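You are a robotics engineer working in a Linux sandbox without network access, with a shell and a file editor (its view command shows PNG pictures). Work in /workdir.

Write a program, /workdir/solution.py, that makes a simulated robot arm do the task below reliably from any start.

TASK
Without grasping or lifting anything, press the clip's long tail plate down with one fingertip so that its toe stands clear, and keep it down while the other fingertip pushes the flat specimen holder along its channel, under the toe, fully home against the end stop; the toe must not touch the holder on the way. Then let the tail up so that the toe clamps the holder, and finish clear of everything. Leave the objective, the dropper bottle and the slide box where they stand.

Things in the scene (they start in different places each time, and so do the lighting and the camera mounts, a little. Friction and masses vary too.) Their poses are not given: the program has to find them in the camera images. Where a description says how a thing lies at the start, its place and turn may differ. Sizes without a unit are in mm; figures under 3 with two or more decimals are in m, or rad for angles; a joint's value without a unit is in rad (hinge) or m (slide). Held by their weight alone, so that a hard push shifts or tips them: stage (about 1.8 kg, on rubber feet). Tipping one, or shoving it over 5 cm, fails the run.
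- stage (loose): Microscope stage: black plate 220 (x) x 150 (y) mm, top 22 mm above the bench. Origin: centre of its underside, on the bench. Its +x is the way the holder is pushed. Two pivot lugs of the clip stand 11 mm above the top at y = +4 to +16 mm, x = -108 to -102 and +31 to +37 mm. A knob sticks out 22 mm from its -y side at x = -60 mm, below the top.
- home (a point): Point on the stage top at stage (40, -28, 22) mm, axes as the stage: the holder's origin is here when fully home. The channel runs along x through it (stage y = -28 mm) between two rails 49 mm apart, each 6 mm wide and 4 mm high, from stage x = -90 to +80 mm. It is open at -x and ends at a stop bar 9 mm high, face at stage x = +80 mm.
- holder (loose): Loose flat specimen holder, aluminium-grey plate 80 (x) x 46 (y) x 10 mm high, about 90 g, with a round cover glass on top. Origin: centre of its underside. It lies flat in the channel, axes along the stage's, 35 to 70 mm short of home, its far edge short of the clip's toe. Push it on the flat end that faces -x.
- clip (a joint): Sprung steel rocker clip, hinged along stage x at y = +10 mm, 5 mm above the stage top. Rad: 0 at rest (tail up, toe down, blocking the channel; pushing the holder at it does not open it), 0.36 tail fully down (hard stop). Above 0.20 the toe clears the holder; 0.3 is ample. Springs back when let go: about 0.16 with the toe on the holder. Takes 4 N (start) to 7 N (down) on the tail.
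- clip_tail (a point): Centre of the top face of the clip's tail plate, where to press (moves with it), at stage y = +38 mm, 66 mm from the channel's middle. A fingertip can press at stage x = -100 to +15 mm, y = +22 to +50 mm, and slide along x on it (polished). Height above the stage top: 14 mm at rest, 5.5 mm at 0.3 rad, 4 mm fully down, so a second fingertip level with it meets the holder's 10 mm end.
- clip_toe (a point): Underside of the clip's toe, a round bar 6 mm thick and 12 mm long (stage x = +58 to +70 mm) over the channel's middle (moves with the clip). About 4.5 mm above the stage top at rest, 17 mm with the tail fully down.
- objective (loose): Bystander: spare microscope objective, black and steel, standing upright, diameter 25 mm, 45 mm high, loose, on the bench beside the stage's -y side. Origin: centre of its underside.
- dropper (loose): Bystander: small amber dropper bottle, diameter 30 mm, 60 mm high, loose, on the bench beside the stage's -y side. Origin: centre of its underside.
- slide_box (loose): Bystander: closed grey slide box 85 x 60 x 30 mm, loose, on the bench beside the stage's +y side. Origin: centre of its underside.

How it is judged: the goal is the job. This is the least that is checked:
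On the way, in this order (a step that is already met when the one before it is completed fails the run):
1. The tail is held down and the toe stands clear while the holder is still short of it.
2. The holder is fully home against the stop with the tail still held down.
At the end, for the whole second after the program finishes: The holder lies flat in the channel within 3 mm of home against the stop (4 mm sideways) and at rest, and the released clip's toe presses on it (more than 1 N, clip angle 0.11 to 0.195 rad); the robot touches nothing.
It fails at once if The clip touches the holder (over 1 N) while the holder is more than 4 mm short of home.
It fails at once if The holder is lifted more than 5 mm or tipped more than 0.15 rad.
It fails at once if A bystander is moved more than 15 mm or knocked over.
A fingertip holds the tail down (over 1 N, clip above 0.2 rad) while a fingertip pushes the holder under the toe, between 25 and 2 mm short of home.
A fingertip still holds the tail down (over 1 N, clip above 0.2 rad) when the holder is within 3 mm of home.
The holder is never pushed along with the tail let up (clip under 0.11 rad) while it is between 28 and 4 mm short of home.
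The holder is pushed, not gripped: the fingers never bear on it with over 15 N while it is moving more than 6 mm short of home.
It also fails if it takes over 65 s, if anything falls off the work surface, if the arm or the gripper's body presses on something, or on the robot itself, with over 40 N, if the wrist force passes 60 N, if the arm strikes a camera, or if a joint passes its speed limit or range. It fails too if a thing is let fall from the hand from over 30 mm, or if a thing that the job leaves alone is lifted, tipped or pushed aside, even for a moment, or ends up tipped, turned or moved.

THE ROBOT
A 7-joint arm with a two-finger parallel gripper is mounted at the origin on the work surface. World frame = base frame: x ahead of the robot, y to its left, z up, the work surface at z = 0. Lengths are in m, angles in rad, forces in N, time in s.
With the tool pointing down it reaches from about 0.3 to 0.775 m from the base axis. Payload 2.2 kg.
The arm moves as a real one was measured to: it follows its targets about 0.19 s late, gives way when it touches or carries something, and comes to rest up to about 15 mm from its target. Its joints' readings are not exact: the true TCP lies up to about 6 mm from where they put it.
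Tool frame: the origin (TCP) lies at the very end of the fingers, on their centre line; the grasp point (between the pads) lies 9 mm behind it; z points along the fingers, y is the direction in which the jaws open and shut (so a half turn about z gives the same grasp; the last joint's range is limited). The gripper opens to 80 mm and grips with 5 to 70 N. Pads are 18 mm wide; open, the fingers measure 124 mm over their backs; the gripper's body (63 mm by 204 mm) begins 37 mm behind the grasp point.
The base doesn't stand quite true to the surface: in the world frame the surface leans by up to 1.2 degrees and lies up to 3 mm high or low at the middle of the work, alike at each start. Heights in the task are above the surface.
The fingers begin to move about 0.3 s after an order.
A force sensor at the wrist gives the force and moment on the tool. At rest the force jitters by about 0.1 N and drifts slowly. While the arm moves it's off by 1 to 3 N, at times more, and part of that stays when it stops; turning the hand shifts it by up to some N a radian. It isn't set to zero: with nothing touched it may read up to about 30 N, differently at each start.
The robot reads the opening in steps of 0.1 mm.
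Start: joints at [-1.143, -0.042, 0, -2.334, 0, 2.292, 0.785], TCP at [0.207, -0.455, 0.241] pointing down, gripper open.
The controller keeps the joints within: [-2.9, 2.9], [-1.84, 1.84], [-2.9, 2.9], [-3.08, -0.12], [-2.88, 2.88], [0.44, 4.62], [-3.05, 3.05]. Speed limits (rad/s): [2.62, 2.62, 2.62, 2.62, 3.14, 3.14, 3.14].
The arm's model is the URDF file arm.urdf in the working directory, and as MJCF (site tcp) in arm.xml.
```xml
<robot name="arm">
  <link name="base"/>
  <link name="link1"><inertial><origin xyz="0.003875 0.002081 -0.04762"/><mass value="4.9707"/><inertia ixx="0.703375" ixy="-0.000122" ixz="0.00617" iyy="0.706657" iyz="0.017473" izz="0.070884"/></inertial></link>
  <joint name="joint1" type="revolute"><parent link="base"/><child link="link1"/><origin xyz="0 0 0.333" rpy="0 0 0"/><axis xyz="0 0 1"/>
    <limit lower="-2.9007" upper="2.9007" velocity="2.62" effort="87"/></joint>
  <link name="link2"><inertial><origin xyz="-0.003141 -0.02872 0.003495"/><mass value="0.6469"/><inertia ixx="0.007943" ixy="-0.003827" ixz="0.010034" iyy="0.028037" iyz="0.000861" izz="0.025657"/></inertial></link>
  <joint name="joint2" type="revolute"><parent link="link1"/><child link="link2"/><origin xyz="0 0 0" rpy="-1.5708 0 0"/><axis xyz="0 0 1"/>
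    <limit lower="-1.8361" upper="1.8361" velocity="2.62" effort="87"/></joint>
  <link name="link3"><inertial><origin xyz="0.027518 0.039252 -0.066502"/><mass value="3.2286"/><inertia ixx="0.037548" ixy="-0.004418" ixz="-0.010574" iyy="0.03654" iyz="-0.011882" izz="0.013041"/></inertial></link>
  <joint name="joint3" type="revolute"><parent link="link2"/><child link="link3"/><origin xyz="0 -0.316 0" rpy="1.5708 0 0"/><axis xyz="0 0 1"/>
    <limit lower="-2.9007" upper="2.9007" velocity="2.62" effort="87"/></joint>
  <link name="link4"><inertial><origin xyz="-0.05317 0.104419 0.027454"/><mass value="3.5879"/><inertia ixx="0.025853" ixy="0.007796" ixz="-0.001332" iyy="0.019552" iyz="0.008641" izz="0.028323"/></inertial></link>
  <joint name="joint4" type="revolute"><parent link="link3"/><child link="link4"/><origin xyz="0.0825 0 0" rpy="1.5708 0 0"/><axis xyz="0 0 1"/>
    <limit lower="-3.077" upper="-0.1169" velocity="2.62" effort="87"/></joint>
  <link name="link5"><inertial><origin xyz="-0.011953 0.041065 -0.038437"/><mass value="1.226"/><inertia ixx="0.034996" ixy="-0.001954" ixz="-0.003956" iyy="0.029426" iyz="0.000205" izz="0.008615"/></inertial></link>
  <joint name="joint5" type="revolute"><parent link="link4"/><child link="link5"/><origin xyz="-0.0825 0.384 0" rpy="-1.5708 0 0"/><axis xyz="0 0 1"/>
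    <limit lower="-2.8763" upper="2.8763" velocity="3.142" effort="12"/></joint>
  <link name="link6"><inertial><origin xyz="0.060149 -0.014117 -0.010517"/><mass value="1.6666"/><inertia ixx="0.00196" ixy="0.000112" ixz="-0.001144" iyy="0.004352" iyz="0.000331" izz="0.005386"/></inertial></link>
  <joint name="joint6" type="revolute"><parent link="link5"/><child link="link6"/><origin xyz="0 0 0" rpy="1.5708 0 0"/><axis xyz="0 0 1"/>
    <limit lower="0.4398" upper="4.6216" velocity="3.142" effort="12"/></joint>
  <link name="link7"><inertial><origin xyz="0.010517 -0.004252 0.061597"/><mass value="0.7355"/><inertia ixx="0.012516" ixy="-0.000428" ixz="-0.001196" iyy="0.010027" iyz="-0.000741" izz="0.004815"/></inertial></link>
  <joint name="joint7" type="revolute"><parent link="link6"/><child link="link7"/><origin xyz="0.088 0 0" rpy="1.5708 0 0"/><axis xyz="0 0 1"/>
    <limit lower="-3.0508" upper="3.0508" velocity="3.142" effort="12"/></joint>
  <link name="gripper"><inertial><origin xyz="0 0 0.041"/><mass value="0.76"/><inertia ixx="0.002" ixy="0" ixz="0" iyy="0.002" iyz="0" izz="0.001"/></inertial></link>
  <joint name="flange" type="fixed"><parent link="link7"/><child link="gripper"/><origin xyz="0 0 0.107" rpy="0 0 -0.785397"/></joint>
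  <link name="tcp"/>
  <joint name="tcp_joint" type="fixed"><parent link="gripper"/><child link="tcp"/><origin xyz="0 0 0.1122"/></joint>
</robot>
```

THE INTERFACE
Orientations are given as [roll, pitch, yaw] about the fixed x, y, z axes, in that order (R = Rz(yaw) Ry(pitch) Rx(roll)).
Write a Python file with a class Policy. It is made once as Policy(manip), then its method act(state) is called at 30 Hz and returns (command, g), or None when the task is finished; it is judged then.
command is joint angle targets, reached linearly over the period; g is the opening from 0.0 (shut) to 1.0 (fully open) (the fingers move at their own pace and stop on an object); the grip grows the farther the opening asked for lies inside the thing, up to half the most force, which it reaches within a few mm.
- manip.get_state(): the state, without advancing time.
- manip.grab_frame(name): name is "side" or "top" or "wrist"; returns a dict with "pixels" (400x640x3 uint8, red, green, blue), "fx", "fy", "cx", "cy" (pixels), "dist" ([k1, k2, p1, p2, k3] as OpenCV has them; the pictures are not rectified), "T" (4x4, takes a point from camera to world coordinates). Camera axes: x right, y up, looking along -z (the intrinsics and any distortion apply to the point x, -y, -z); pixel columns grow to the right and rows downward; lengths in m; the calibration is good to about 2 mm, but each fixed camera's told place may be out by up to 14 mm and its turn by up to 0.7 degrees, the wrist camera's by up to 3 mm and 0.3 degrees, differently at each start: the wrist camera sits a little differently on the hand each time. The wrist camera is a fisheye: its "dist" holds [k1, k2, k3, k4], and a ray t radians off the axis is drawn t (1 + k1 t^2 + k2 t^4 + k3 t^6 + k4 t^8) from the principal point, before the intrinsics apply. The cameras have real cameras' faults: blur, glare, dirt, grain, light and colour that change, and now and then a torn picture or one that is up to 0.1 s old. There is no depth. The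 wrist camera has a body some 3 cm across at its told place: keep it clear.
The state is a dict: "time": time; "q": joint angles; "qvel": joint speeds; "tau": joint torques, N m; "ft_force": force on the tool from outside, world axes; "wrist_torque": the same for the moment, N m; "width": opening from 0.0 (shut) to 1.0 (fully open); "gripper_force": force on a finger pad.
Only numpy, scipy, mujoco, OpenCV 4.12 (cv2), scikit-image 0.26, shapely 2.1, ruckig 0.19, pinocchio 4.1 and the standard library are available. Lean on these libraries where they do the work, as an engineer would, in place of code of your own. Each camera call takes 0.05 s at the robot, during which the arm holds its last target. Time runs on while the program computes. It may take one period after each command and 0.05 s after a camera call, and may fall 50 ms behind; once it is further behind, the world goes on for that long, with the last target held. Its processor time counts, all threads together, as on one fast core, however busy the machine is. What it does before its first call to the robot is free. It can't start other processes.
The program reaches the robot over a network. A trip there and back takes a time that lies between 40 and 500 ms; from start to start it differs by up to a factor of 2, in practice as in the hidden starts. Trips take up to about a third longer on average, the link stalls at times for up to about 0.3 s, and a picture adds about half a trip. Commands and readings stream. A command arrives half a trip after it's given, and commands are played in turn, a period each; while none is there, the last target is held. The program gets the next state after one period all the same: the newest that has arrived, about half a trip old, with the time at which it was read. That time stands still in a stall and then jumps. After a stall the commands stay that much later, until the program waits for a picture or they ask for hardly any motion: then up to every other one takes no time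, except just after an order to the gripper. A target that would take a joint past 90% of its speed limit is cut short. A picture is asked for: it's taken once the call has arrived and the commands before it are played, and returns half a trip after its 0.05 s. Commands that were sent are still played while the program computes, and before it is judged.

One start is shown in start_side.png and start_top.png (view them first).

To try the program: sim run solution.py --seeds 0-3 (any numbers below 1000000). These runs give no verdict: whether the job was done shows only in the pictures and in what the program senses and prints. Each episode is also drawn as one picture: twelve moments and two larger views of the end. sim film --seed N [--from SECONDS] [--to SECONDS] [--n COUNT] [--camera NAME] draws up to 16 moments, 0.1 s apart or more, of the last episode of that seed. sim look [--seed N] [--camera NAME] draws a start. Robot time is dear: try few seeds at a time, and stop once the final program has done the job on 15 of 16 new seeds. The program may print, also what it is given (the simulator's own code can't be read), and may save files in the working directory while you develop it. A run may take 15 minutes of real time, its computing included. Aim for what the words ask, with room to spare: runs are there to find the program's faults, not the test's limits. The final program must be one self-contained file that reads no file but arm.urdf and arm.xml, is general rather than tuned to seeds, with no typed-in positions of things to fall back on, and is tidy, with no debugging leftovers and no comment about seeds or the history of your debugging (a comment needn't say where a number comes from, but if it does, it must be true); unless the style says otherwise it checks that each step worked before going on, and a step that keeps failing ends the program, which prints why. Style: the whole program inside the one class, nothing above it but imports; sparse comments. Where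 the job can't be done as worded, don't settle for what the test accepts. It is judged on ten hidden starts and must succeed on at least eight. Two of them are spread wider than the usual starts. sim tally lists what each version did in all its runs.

```bash
cd /workdir; ls -la; cat arm.xml; sim --help; nproc
```

View /workdir/start_side.png

View /workdir/start_top.png

```text
total 532
drwxr-xr-x  3 agent agent   4096 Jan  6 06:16 .
drwxr-xr-x 23 root  root    4096 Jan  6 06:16 ..
-rw-r--r--  1 agent agent   3568 Jan  1  1970 arm.urdf
-rw-r--r--  1 agent agent   2541 Jan  1  1970 arm.xml
drwxr-xr-x  2 agent agent   4096 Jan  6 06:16 pics
-rw-r--r--  1 agent agent 287769 Jan  1  1970 start_side.png
-rw-r--r--  1 agent agent 232917 Jan  1  1970 start_top.png
<mujoco model="arm">
  <compiler angle="radian" eulerseq="XYZ"/>
  <worldbody>
    <body name="link1" pos="0 0 0.333" euler="0 0 0">
      <joint name="joint1" axis="0 0 1" range="-2.9007 2.9007" armature="0.187"/>
      <inertial pos="0.003875 0.002081 -0.04762" mass="4.9707" fullinertia="0.703375 0.706657 0.070884 -0.000122 0.00617 0.017473"/>
      <body name="link2" pos="0 0 0" euler="-1.5708 0 0">
        <joint name="joint2" axis="0 0 1" range="-1.8361 1.8361" armature="0.0886"/>
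        <inertial pos="-0.003141 -0.02872 0.003495" mass="0.6469" fullinertia="0.007943 0.028037 0.025657 -0.003827 0.010034 0.000861"/>
        <body name="link3" pos="0 -0.316 0" euler="1.5708 0 0">
          <joint name="joint3" axis="0 0 1" range="-2.9007 2.9007" armature="0.0942"/>
          <inertial pos="0.027518 0.039252 -0.066502" mass="3.2286" fullinertia="0.037548 0.03654 0.013041 -0.004418 -0.010574 -0.011882"/>
          <body name="link4" pos="0.0825 0 0" euler="1.5708 0 0">
            <joint name="joint4" axis="0 0 1" range="-3.077 -0.1169" armature="0.119"/>
            <inertial pos="-0.05317 0.104419 0.027454" mass="3.5879" fullinertia="0.025853 0.019552 0.028323 0.007796 -0.001332 0.008641"/>
            <body name="link5" pos="-0.0825 0.384 0" euler="-1.5708 0 0">
              <joint name="joint5" axis="0 0 1" range="-2.8763 2.8763" armature="0.0706"/>
              <inertial pos="-0.011953 0.041065 -0.038437" mass="1.226" fullinertia="0.034996 0.029426 0.008615 -0.001954 -0.003956 0.000205"/>
              <body name="link6" pos="0 0 0" euler="1.5708 0 0">
                <joint name="joint6" axis="0 0 1" range="0.4398 4.6216" armature="0.0382"/>
                <inertial pos="0.060149 -0.014117 -0.010517" mass="1.6666" fullinertia="0.00196 0.004352 0.005386 0.000112 -0.001144 0.000331"/>
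                <body name="link7" pos="0.088 0 0" euler="1.5708 0 0">
                  <joint name="joint7" axis="0 0 1" range="-3.0508 3.0508" armature="0.0348"/>
                  <inertial pos="0.010517 -0.004252 0.061597" mass="0.7355" fullinertia="0.012516 0.010027 0.004815 -0.000428 -0.001196 -0.000741"/>
                  <body name="gripper" pos="0 0 0.107" euler="0 0 -0.785397">
                    <inertial pos="0 0 0.041" mass="0.76" diaginertia="0.002 0.002 0.001"/>
                    <site name="tcp" pos="0 0 0.1122"/>
                  </body>
                </body>
              </body>
            </body>
          </body>
        </body>
      </body>
    </body>
  </worldbody>
</mujoco>usage: sim [-h] {run,look,film,tally} ...

positional arguments:
  {run,look,film,tally}

options:
  -h, --help            show this help message and exit
4
```

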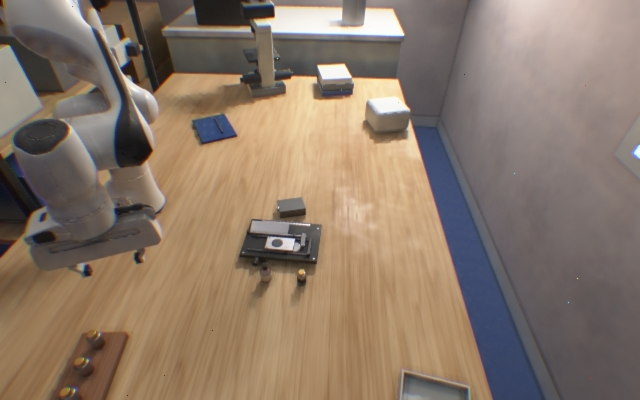

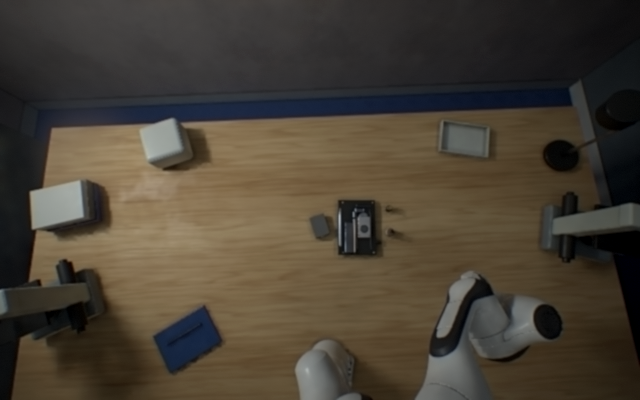

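```bash
cd /workdir; for c in run look film tally; do sim $c --help; done; ls pics; for s in 1 2 3 4 5 6; do sim look --seed $s --camera top; done; sim look --seed 1 --camera wrist; ls pics; python -c "import matplotlib; print(1)"
```

```text
usage: sim run [-h] [--seeds SEEDS] [--film] program

positional arguments:
  program

options:
  -h, --help     show this help message and exit
  --seeds SEEDS
  --film
usage: sim look [-h] [--seed SEED] [--camera CAMERA]

options:
  -h, --help       show this help message and exit
  --seed SEED
  --camera CAMERA
usage: sim film [-h] [--seed SEED] [--from START] [--to STOP] [--n N]
                [--camera CAMERA]

options:
  -h, --help       show this help message and exit
  --seed SEED
  --from START
  --to STOP
  --n N
  --camera CAMERA
usage: sim tally [-h] [program]

positional arguments:
  program

options:
  -h, --help  show this help message and exit
picture: /workdir/pics/look_1.png
picture: /workdir/pics/look_2.png
picture: /workdir/pics/look_3.png
picture: /workdir/pics/look_4.png
picture: /workdir/pics/look_5.png
picture: /workdir/pics/look_6.png
picture: /workdir/pics/look_7.png
look_1.png
look_2.png
look_3.png
look_4.png
look_5.png
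look_6.png
look_7.png
Traceback (most recent call last):
  File "<string>", line 1, in <module>
    import matplotlib; print(1)
    ^^^^^^^^^^^^^^^^^
ModuleNotFoundError: No module named 'matplotlib'
```

```bash
cd /workdir; python -c "
import cv2,numpy as np
I=[cv2.imread(f'pics/look_{i}.png') for i in range(1,8)]
print([i.shape for i in I])
cv2.imwrite('m.png',np.vstack([np.hstack(I[0:2]),np.hstack(I[2:4]),np.hstack(I[4:6])]))"
```

View /workdir/m.png

View /workdir/pics/look_7.png

```text
[(400, 640, 3), (400, 640, 3), (400, 640, 3), (400, 640, 3), (400, 640, 3), (400, 640, 3), (400, 640, 3)]
```

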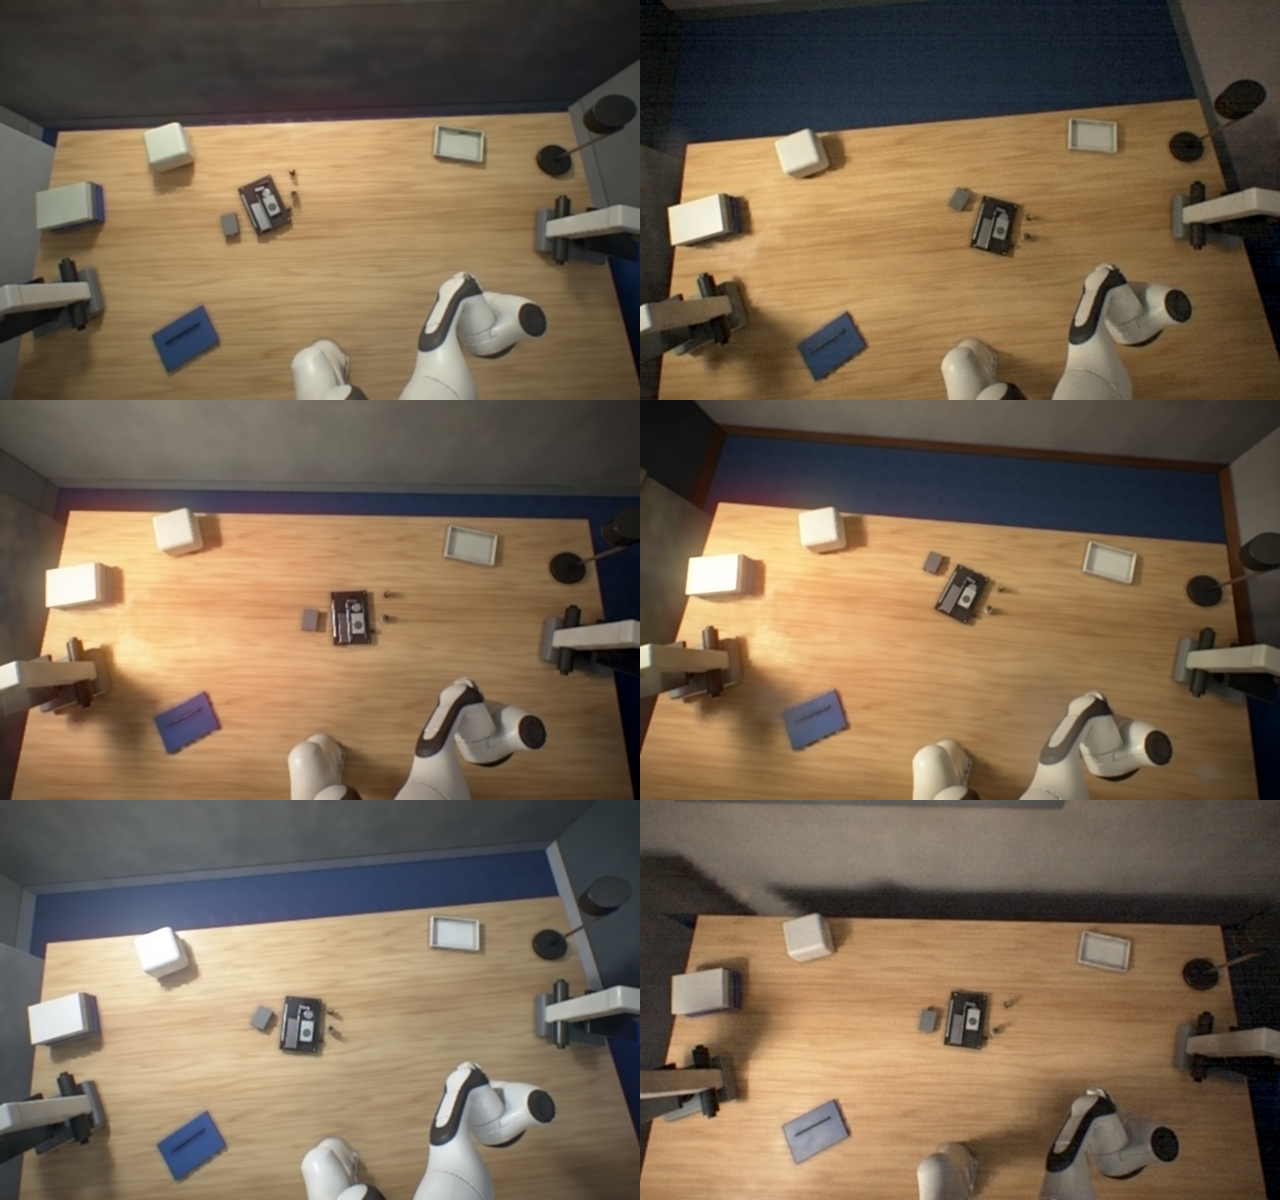

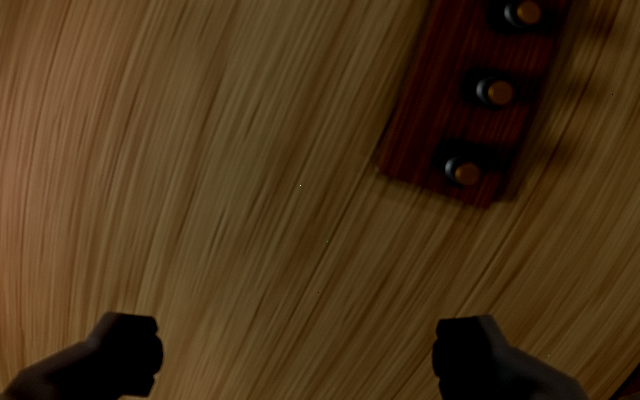

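```bash
mkdir -p /workdir/d; cd /workdir; cat > explore.py <<'E'
import numpy as np, cv2, mujoco, pickle, time
from scipy.spatial.transform import Rotation as Rot
class Policy:
    def __init__(s, manip):
        s.m=mujoco.MjModel.from_xml_path('arm.xml'); s.d=mujoco.MjData(s.m)
        s.manip=manip; s.g=1.0; s.gen=None; s.log=[]; s.frames=[]; s.bias=np.zeros(7)
    def fk(s,q):
        s.d.qpos[:]=q; mujoco.mj_kinematics(s.m,s.d)
        return s.d.site_xpos[0].copy(), s.d.site_xmat[0].reshape(3,3).copy()
    def ik(s,p,R,q):
        q=q.copy(); J=np.zeros((6,7))
        for _ in range(30):
            pp,RR=s.fk(q); e=np.r_[p-pp,Rot.from_matrix(R@RR.T).as_rotvec()]
            if np.abs(e).max()<1e-5: break
            mujoco.mj_comPos(s.m,s.d); mujoco.mj_jacSite(s.m,s.d,J[:3],J[3:],0)
            k=[0,1,3,4,5,6]
            q[k]+=np.clip(np.linalg.solve(J[:,k].T@J[:,k]+1e-5*np.eye(6),J[:,k].T@e),-.3,.3)
        return q
    def act(s,st):
        s.st=st
        if s.gen is None: s.q=np.array(st['q']); s.gen=s.run()
        try: next(s.gen)
        except StopIteration:
            pickle.dump((s.log,s.frames),open(f'/workdir/d/e_{s.tag}.pkl','wb')); return None
        s.log.append((dict(st),s.q.copy()))
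        return s.q,s.g
    def move(s,p,R,T):
        q0=s.q.copy(); q1=s.ik(p,R,q0); n=int(T*30)
        for i in range(1,n+1):
            u=i/n; s.q=q0+(q1-q0)*u**3*(10-15*u+6*u*u); yield
    def wait(s,T):
        for _ in range(int(T*30)): yield
    def grab(s,n):
        f=s.manip.grab_frame(n); s.frames.append((n,f,s.manip.get_state())); return f
    def coarse(s,f):
        px=.004; xs=np.arange(.2,.9,px); ys=np.arange(-.5,.5,px)
        X,Y=np.meshgrid(xs,ys); P=np.stack([X,Y,X*0+.022],-1).reshape(-1,3)
        T=np.array(f['T']); c=(P-T[:3,3])@T[:3,:3]*[1,-1,-1]
        K=np.array([[f['fx'],0,f['cx']],[0,f['fy'],f['cy']],[0,0,1]])
        uv=cv2.projectPoints(c,np.zeros(3),np.zeros(3),K,np.array(f['dist'],float))[0].reshape(*X.shape,2).astype('f4')
        im=np.log(cv2.remap(f['pixels'][...,0],uv,None,cv2.INTER_LINEAR).astype('f4')+10)
        g=np.arange(-38,39)*px; U,V=np.meshgrid(g,g); best=(-1,)
        for a in np.radians(np.arange(-88,90,4)):
            x=U*np.cos(a)+V*np.sin(a); y=-U*np.sin(a)+V*np.cos(a)
            t=np.ones_like(x); t[(abs(x)<.11)&(abs(y)<.075)]=0
            t[(abs(x+.012)<.04)&(abs(y+.028)<.023)]=.7; t[(abs(x+.042)<.06)&(abs(y-.036)<.016)]=.6
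            m=((abs(x)<.126)&(abs(y)<.091))
            r=np.nan_to_num(cv2.matchTemplate(im,t.astype('f4'),cv2.TM_CCOEFF_NORMED,mask=m.astype('f4')),posinf=0)
            _,v,_,l=cv2.minMaxLoc(r)
            if v>best[0]: best=(v,xs[l[0]+38],ys[l[1]+38],a)
        return best
    def run(s):
        f=s.grab('top'); s.grab('side'); s.grab('wrist'); v,x,y,a=s.coarse(f); print(v,x,y,a); s.tag=f'{x:.3f}_{y:.3f}'
        Rs=Rot.from_euler('z',a).as_matrix(); R=Rs@np.diag([1,-1,-1.]); o=np.array([x,y,.022])
        s.g=56/80
        for k,(p,T) in enumerate([((-.06,.005,.16),2.5),((-.06,.005,.10),1.2),((-.0,.005,.10),1.2),((-.085,.005,.05),1.5)]):
            yield from s.move(o+Rs@p,R,T); yield from s.wait(1.)
            f=s.grab('wrist'); pp,RR=s.fk(s.st['q']); T=np.array(f['T'])
            print(s.st['time'],'err',(pp-o-Rs@p).round(4),Rot.from_matrix(RR@R.T).as_rotvec().round(4),'cam',(RR.T@(T[:3,3]-pp)).round(4),Rot.from_matrix(RR.T@T[:3,:3]).as_rotvec().round(4),np.round(s.st['ft_force'],1))
        print({k:v for k,v in f.items() if k!='pixels'})
        for p in [(-.01,.005,.05),(-.085,.005,.05)]:
            a0=s.fk(s.q)[0]
            for u in np.linspace(0,1,120):
                s.q=s.ik(a0+(o+Rs@p-a0)*u,R,s.q); yield
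            yield from s.wait(1.); s.grab('wrist')
E
sim run explore.py --seeds 1-3; ls d pics
```

```text
seed 1: ran (24.78 s, 0.36 s of it while the program computed)
  peaks (forces smoothed over 0.04 s; joint_speed as a share of its limit): {'wrist_N': 1.63, 'joint_speed': 0.44}
  printed:
    0.6520013213157654 0.5880000000000003 0.24000000000000066 0.4188790204786391
    4.65 err [-0.0071 -0.001  -0.0021] [-0.0052  0.0164 -0.015 ] cam [ 0.0739  0.0047 -0.0918] [2.0323 2.031  0.3586] [ 2.2 -7.2 -4.9]
    7.1667 err [-0.0032  0.0007 -0.0025] [-0.0051  0.0182 -0.0152] cam [ 0.0739  0.0047 -0.0918] [2.0323 2.031  0.3586] [ 2.4 -7.1 -4.8]
    9.6667 err [-0.0031 -0.0009 -0.0033] [ 0.007  -0.0083 -0.0156] cam [ 0.0739  0.0047 -0.0918] [2.0323 2.031  0.3586] [ 2.2 -7.2 -4.8]
    12.4833 err [ 0.0012  0.0027 -0.0076] [-0.0056  0.0196 -0.0151] cam [ 0.0739  0.0047 -0.0918] [2.0323 2.031  0.3586] [ 2.3 -7.4 -4.9]
    {'fx': 419.3, 'fy': 419.0, 'cx': 319.5, 'cy': 199.5, 'dist': array([-0.012,  0.   ,  0.   ,  0.   ]), 'T': array([[ 0.39342663,  0.85691445,  0.3330362 ,  0.58106884],
           [-0.91935093,  0.3679085 ,  0.13941734,  0.2379203 ],
           [-0.00305811, -0.36102763,  0.9325501 ,  0.15460157],
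           [ 0.        ,  0.        ,  0.        ,  1.        ]])}
seed 2: ran (23.88 s, 0.17 s of it while the program computed)
  peaks (forces smoothed over 0.04 s; joint_speed as a share of its limit): {'wrist_N': 0.67, 'joint_speed': 0.25}
  printed:
    0.726914644241333 0.5000000000000002 -0.1479999999999997 -0.3490658503988659
    4.3167 err [-0.0016 -0.0008 -0.0016] [0.0054 0.0195 0.0043] cam [ 0.0739  0.0047 -0.0918] [2.0323 2.031  0.3586] [ -0.4  -3.7 -15.7]
    6.75 err [-0.0026 -0.0005 -0.0019] [0.0055 0.0186 0.0043] cam [ 0.0739  0.0047 -0.0918] [2.0323 2.031  0.3586] [ -0.3  -3.5 -16. ]
    9.175 err [-0.002   0.0038 -0.0032] [-0.0026 -0.0103  0.0036] cam [ 0.0739  0.0047 -0.0918] [2.0323 2.031  0.3586] [ -0.3  -3.6 -16.1]
    11.9083 err [ 0.0008 -0.0024 -0.0072] [0.0064 0.0219 0.0065] cam [ 0.0739  0.0047 -0.0918] [2.0323 2.031  0.3586] [ -0.3  -3.5 -15.9]
    {'fx': 419.3, 'fy': 419.0, 'cx': 319.5, 'cy': 199.5, 'dist': array([-0.012,  0.   ,  0.   ,  0.   ]), 'T': array([[-0.33533604,  0.87755913,  0.34269477,  0.49261954],
           [-0.94209803, -0.31275602, -0.12097507, -0.14641467],
           [ 0.00101708, -0.36341937,  0.9316251 ,  0.15489975],
           [ 0.        ,  0.        ,  0.        ,  1.        ]])}
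seed 3: ran (24.34 s, 0.26 s of it while the program computed)
  peaks (forces smoothed over 0.04 s; joint_speed as a share of its limit): {'wrist_N': 0.72, 'joint_speed': 0.25}
  printed:
    0.6512787342071533 0.5200000000000002 -0.12799999999999967 0.06981317007977318
    4.4333 err [-0.0016  0.0009 -0.0005] [ 0.0047  0.0175 -0.0158] cam [ 0.0739  0.0047 -0.0918] [2.0323 2.031  0.3586] [ 4.1 -0.1  0.2]
    6.9167 err [-0.0019  0.001  -0.0017] [ 0.0052  0.0177 -0.0157] cam [ 0.0739  0.0047 -0.0918] [2.0323 2.031  0.3586] [4.5 0.1 0.4]
    9.4083 err [-0.0031 -0.0007 -0.0031] [-0.0019 -0.0112  0.0093] cam [ 0.0739  0.0047 -0.0918] [2.0323 2.031  0.3586] [4.2 0.2 0.1]
    12.1667 err [ 0.0028  0.0035 -0.0072] [ 0.0056  0.0207 -0.0124] cam [ 0.0739  0.0047 -0.0918] [2.0323 2.031  0.3586] [ 4.4 -0.1 -0.1]
    {'fx': 419.3, 'fy': 419.0, 'cx': 319.5, 'cy': 199.5, 'dist': array([-0.012,  0.   ,  0.   ,  0.   ]), 'T': array([[ 0.05785907,  0.93078861,  0.36094999,  0.51355717],
           [-0.99829828,  0.05657676,  0.01412829, -0.1264562 ],
           [-0.00727093, -0.36115321,  0.93247815,  0.15503854],
           [ 0.        ,  0.        ,  0.        ,  1.        ]])}
seed 1 drawn, picture: /workdir/pics/film_3_1.png
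seed 2 drawn, picture: /workdir/pics/film_3_2.png
seed 3 drawn, picture: /workdir/pics/film_3_3.png
3 run
d:
e_0.500_-0.148.pkl
e_0.520_-0.128.pkl
e_0.588_0.240.pkl

pics:
film_3_1.png
film_3_2.png
film_3_3.png
look_1.png
look_2.png
look_3.png
look_4.png
look_5.png
look_6.png
look_7.png
```

```bash
cd /workdir; python -c "
import cv2,numpy as np,pickle,glob
rows=[]
for n in sorted(glob.glob('d/e_*')):
    log,fr=pickle.load(open(n,'rb'))
    rows.append(np.vstack([fr[i][1]['pixels'][...,::-1] for i in (3,4,6,7)]))
cv2.imwrite('m.png',np.hstack(rows))"
```

View /workdir/m.png

View /workdir/pics/film_3_3.png

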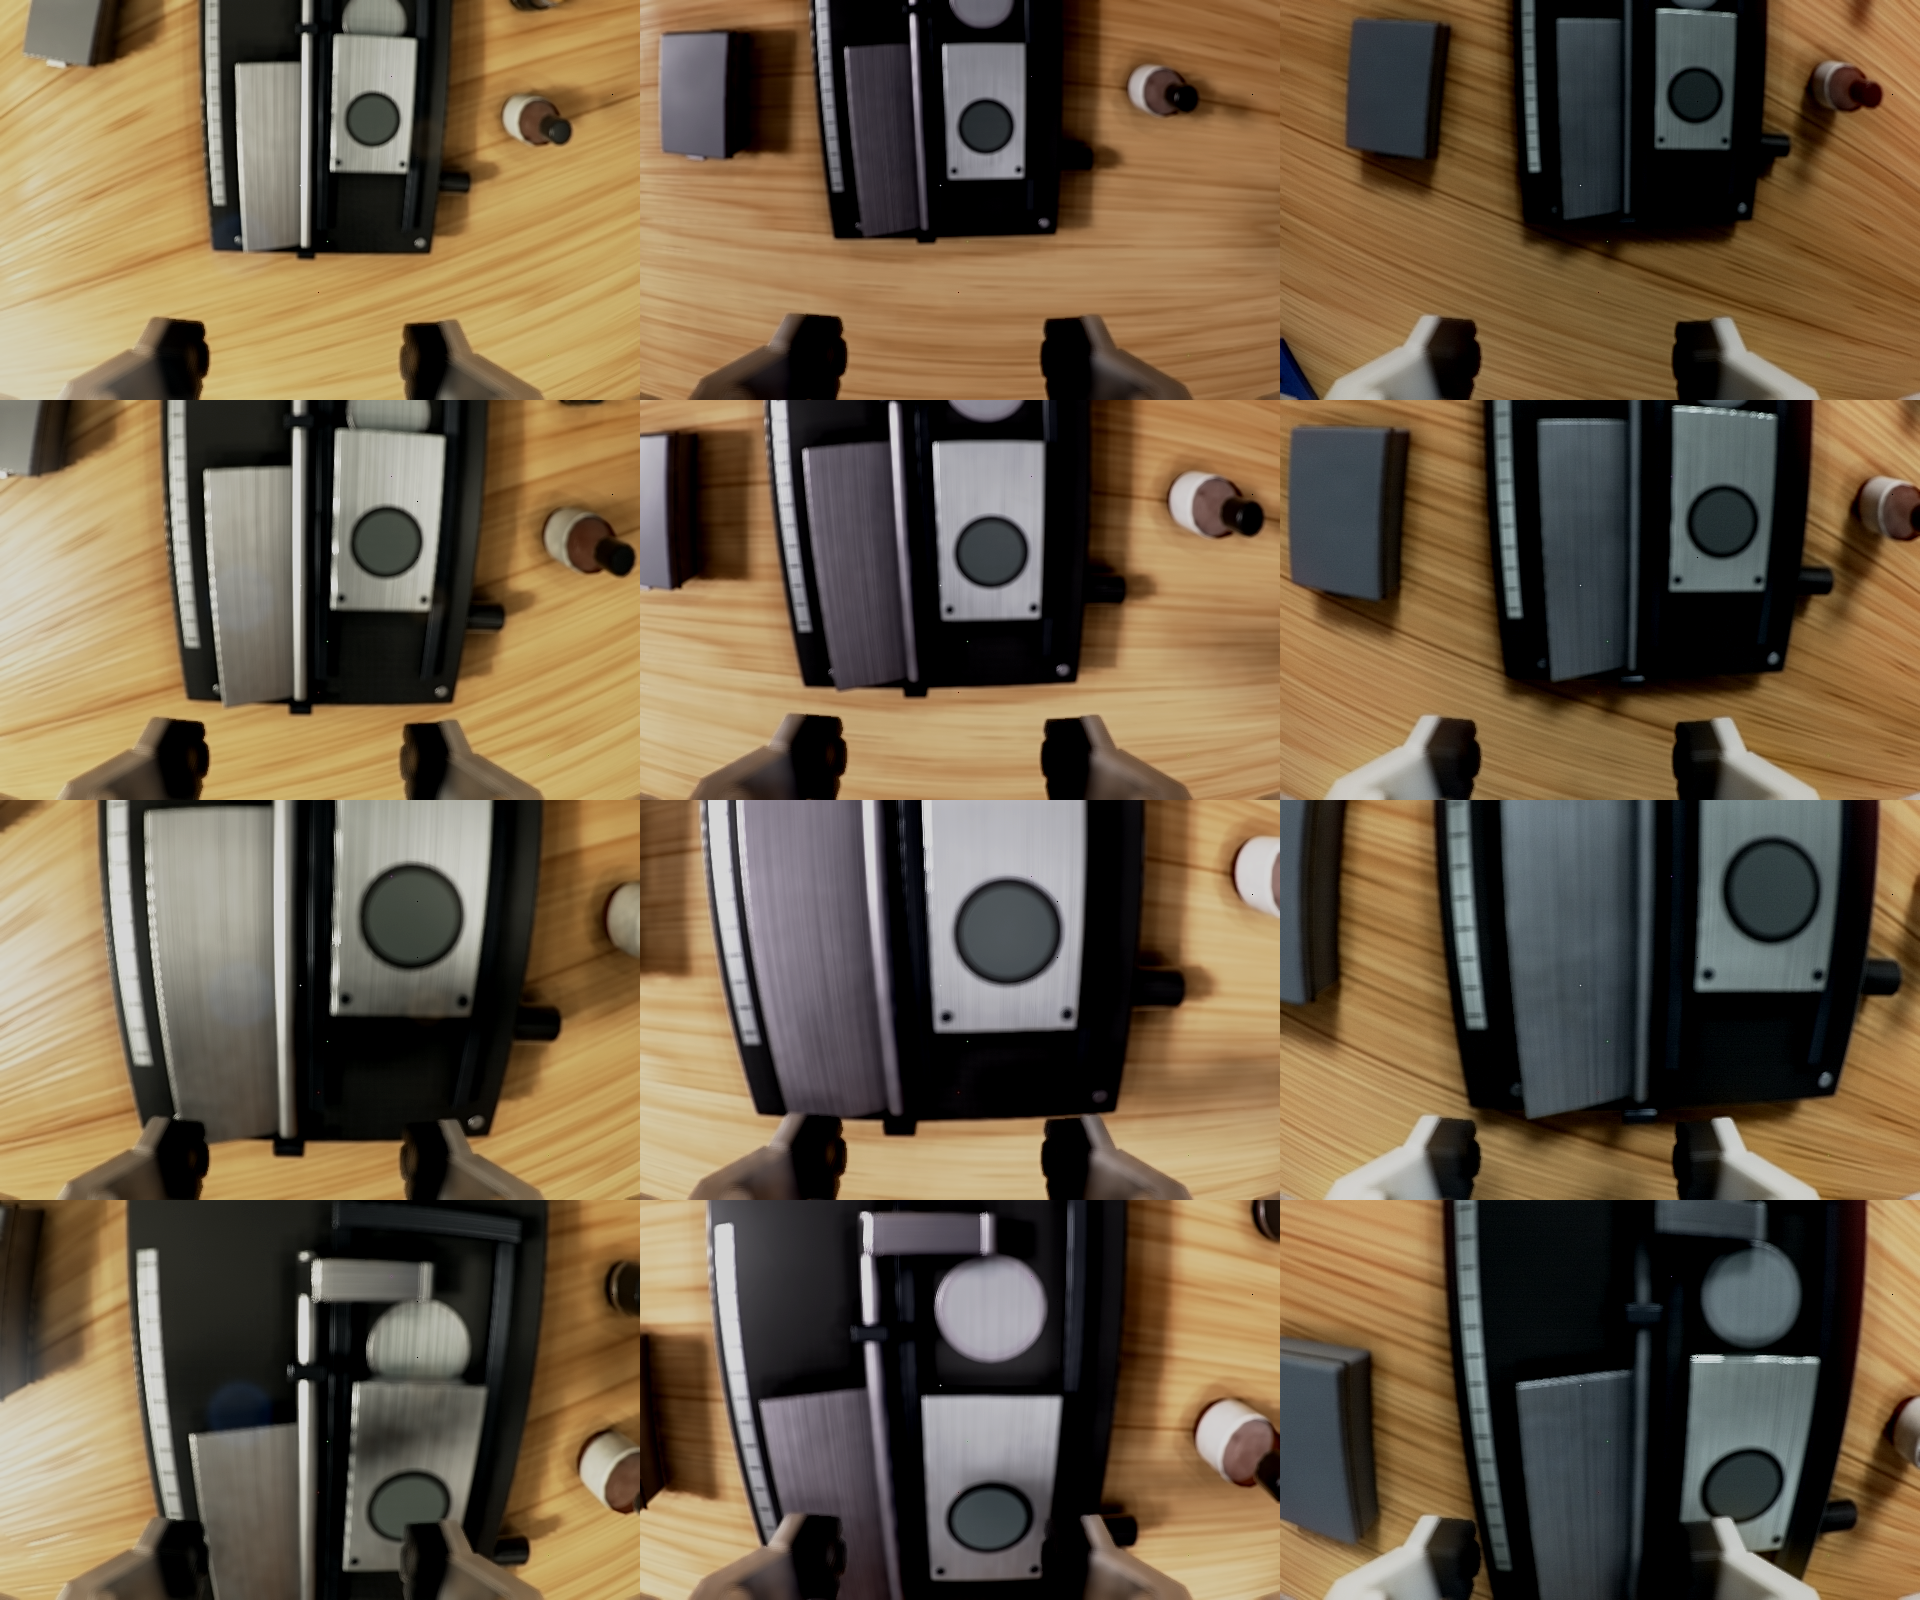

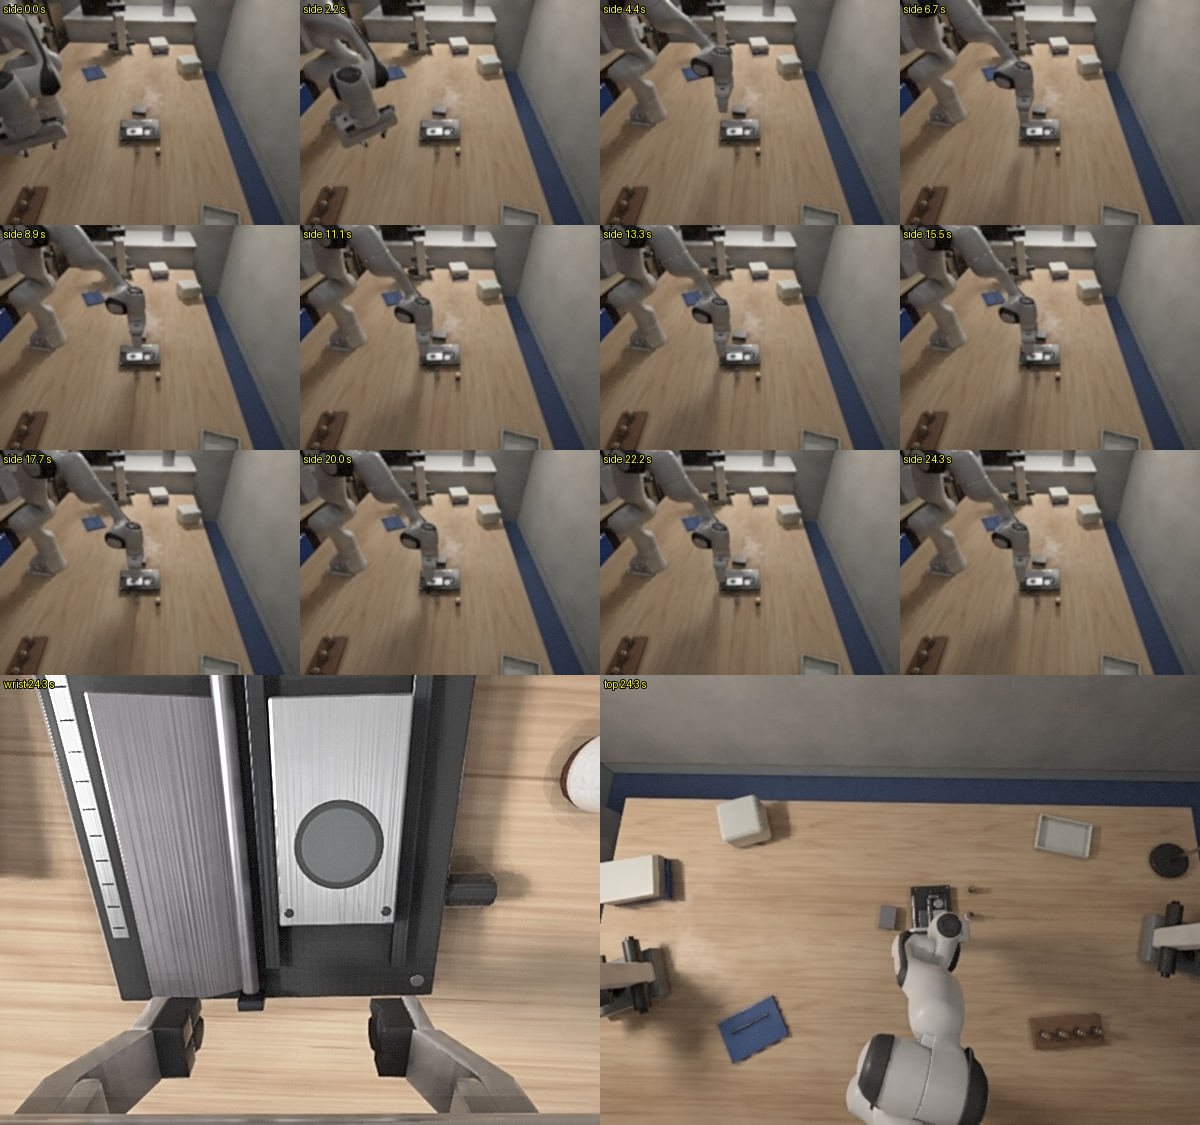

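```bash
cd /workdir; cat > plot.py <<'E'
import numpy as np,cv2
def plot(panels,fn,W=1400,H=190):
    out=[]
    cols=[(0,0,220),(0,150,0),(220,0,0),(0,160,200),(200,0,200),(200,180,0),(0,0,0)]
    for name,t,Y in panels:
        Y=np.asarray(Y,float).reshape(len(t),-1); t=np.asarray(t); im=np.full((H,W,3),255,'u1')
        lo,hi=np.nanmin(Y),np.nanmax(Y)+1e-9
        X=lambda v:60+(v-t[0])/(t[-1]-t[0])*(W-70); Yf=lambda v:H-12-(v-lo)/(hi-lo)*(H-24)
        for v in np.linspace(lo,hi,5):
            cv2.line(im,(60,int(Yf(v))),(W,int(Yf(v))),(225,)*3); cv2.putText(im,f'{v:.3g}',(0,int(Yf(v))+4),0,.4,(0,0,0))
        for v in range(int(t[0])+1,int(t[-1])+1):
            cv2.line(im,(int(X(v)),0),(int(X(v)),H),(235,)*3); cv2.putText(im,str(v),(int(X(v)),H-1),0,.35,(0,0,0))
        for k in range(Y.shape[1]): cv2.polylines(im,[np.c_[X(t),Yf(np.nan_to_num(Y[:,k],nan=lo))].astype('i4')],False,cols[k%7],1,cv2.LINE_AA)
        cv2.putText(im,name,(70,14),0,.5,(0,0,0)); out.append(im)
    cv2.imwrite(fn,np.vstack(out))
E
python -c "
import pickle,numpy as np,glob
from plot import plot
from explore import Policy
P=Policy(None)
log,fr=pickle.load(open('d/e_0.500_-0.148.pkl','rb'))
t=np.arange(len(log))/30; q=np.array([s['q'] for s,_ in log]); c=np.array([c for _,c in log]); F=np.array([s['ft_force'] for s,_ in log]);tt=np.array([s['time'] for s,_ in log])
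e=np.array([P.fk(a)[0]-P.fk(b)[0] for a,b in zip(q,c)])
k=t>3
plot([('cmd',t[k],(c-c[-1])[k]),('qerr',t[k],np.clip(q-c,-.025,.025)[k]),('perr',t[k],np.clip(e,-.012,.012)[k]),('F',t[k],(F-F[-1])[k]),('tau',t[k],np.array([s['tau']-log[-1][0]['tau'] for s,_ in log])[k]),('t',t[k],(tt-t)[k])],'m.png',H=220)
print(log[-1]); print(fr[0][1]['T'],fr[1][1]['T'])
"
```

View /workdir/m.png

```text
({'time': 22.3, 'q': array([-2.69904172e-01,  2.29127827e-01,  7.35452520e-05, -2.57990343e+00,
        1.13342315e-07,  2.78577014e+00,  8.58563505e-01]), 'qvel': array([-4.35755387e-04,  6.61954625e-04,  5.06214683e-05,  4.48330703e-04,
        1.69335551e-04, -6.84270766e-04, -3.72524321e-04]), 'tau': array([  0.37869501, -30.56514168,   0.41466608,  13.95822535,
         0.36247039,   3.16105095,   0.27610805]), 'ft_force': array([ -0.06432867,  -3.73591351, -15.97948354]), 'wrist_torque': array([ 0.25816379, -0.11370984,  0.02562361]), 'gripper_force': 0.0, 'width': 0.7003229813664597}, array([-2.64570785e-01,  2.01032258e-01,  1.01063694e-04, -2.60278657e+00,
       -8.26096273e-05,  2.80381880e+00,  8.70067568e-01]))
[[-0.10090416  0.97089333 -0.2172199   0.34111318]
 [-0.99488259 -0.09960853  0.01693458  0.00510986]
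 [-0.00519529  0.21781706  0.97597579  1.20491637]
 [ 0.          0.          0.          1.        ]] [[ 0.99947759 -0.02839495  0.01543589  0.62273788]
 [ 0.03042946  0.66584072 -0.74547313 -0.86879686]
 [ 0.01088983  0.74555339  0.66635693  0.81722193]
 [ 0.          0.          0.          1.        ]]
```

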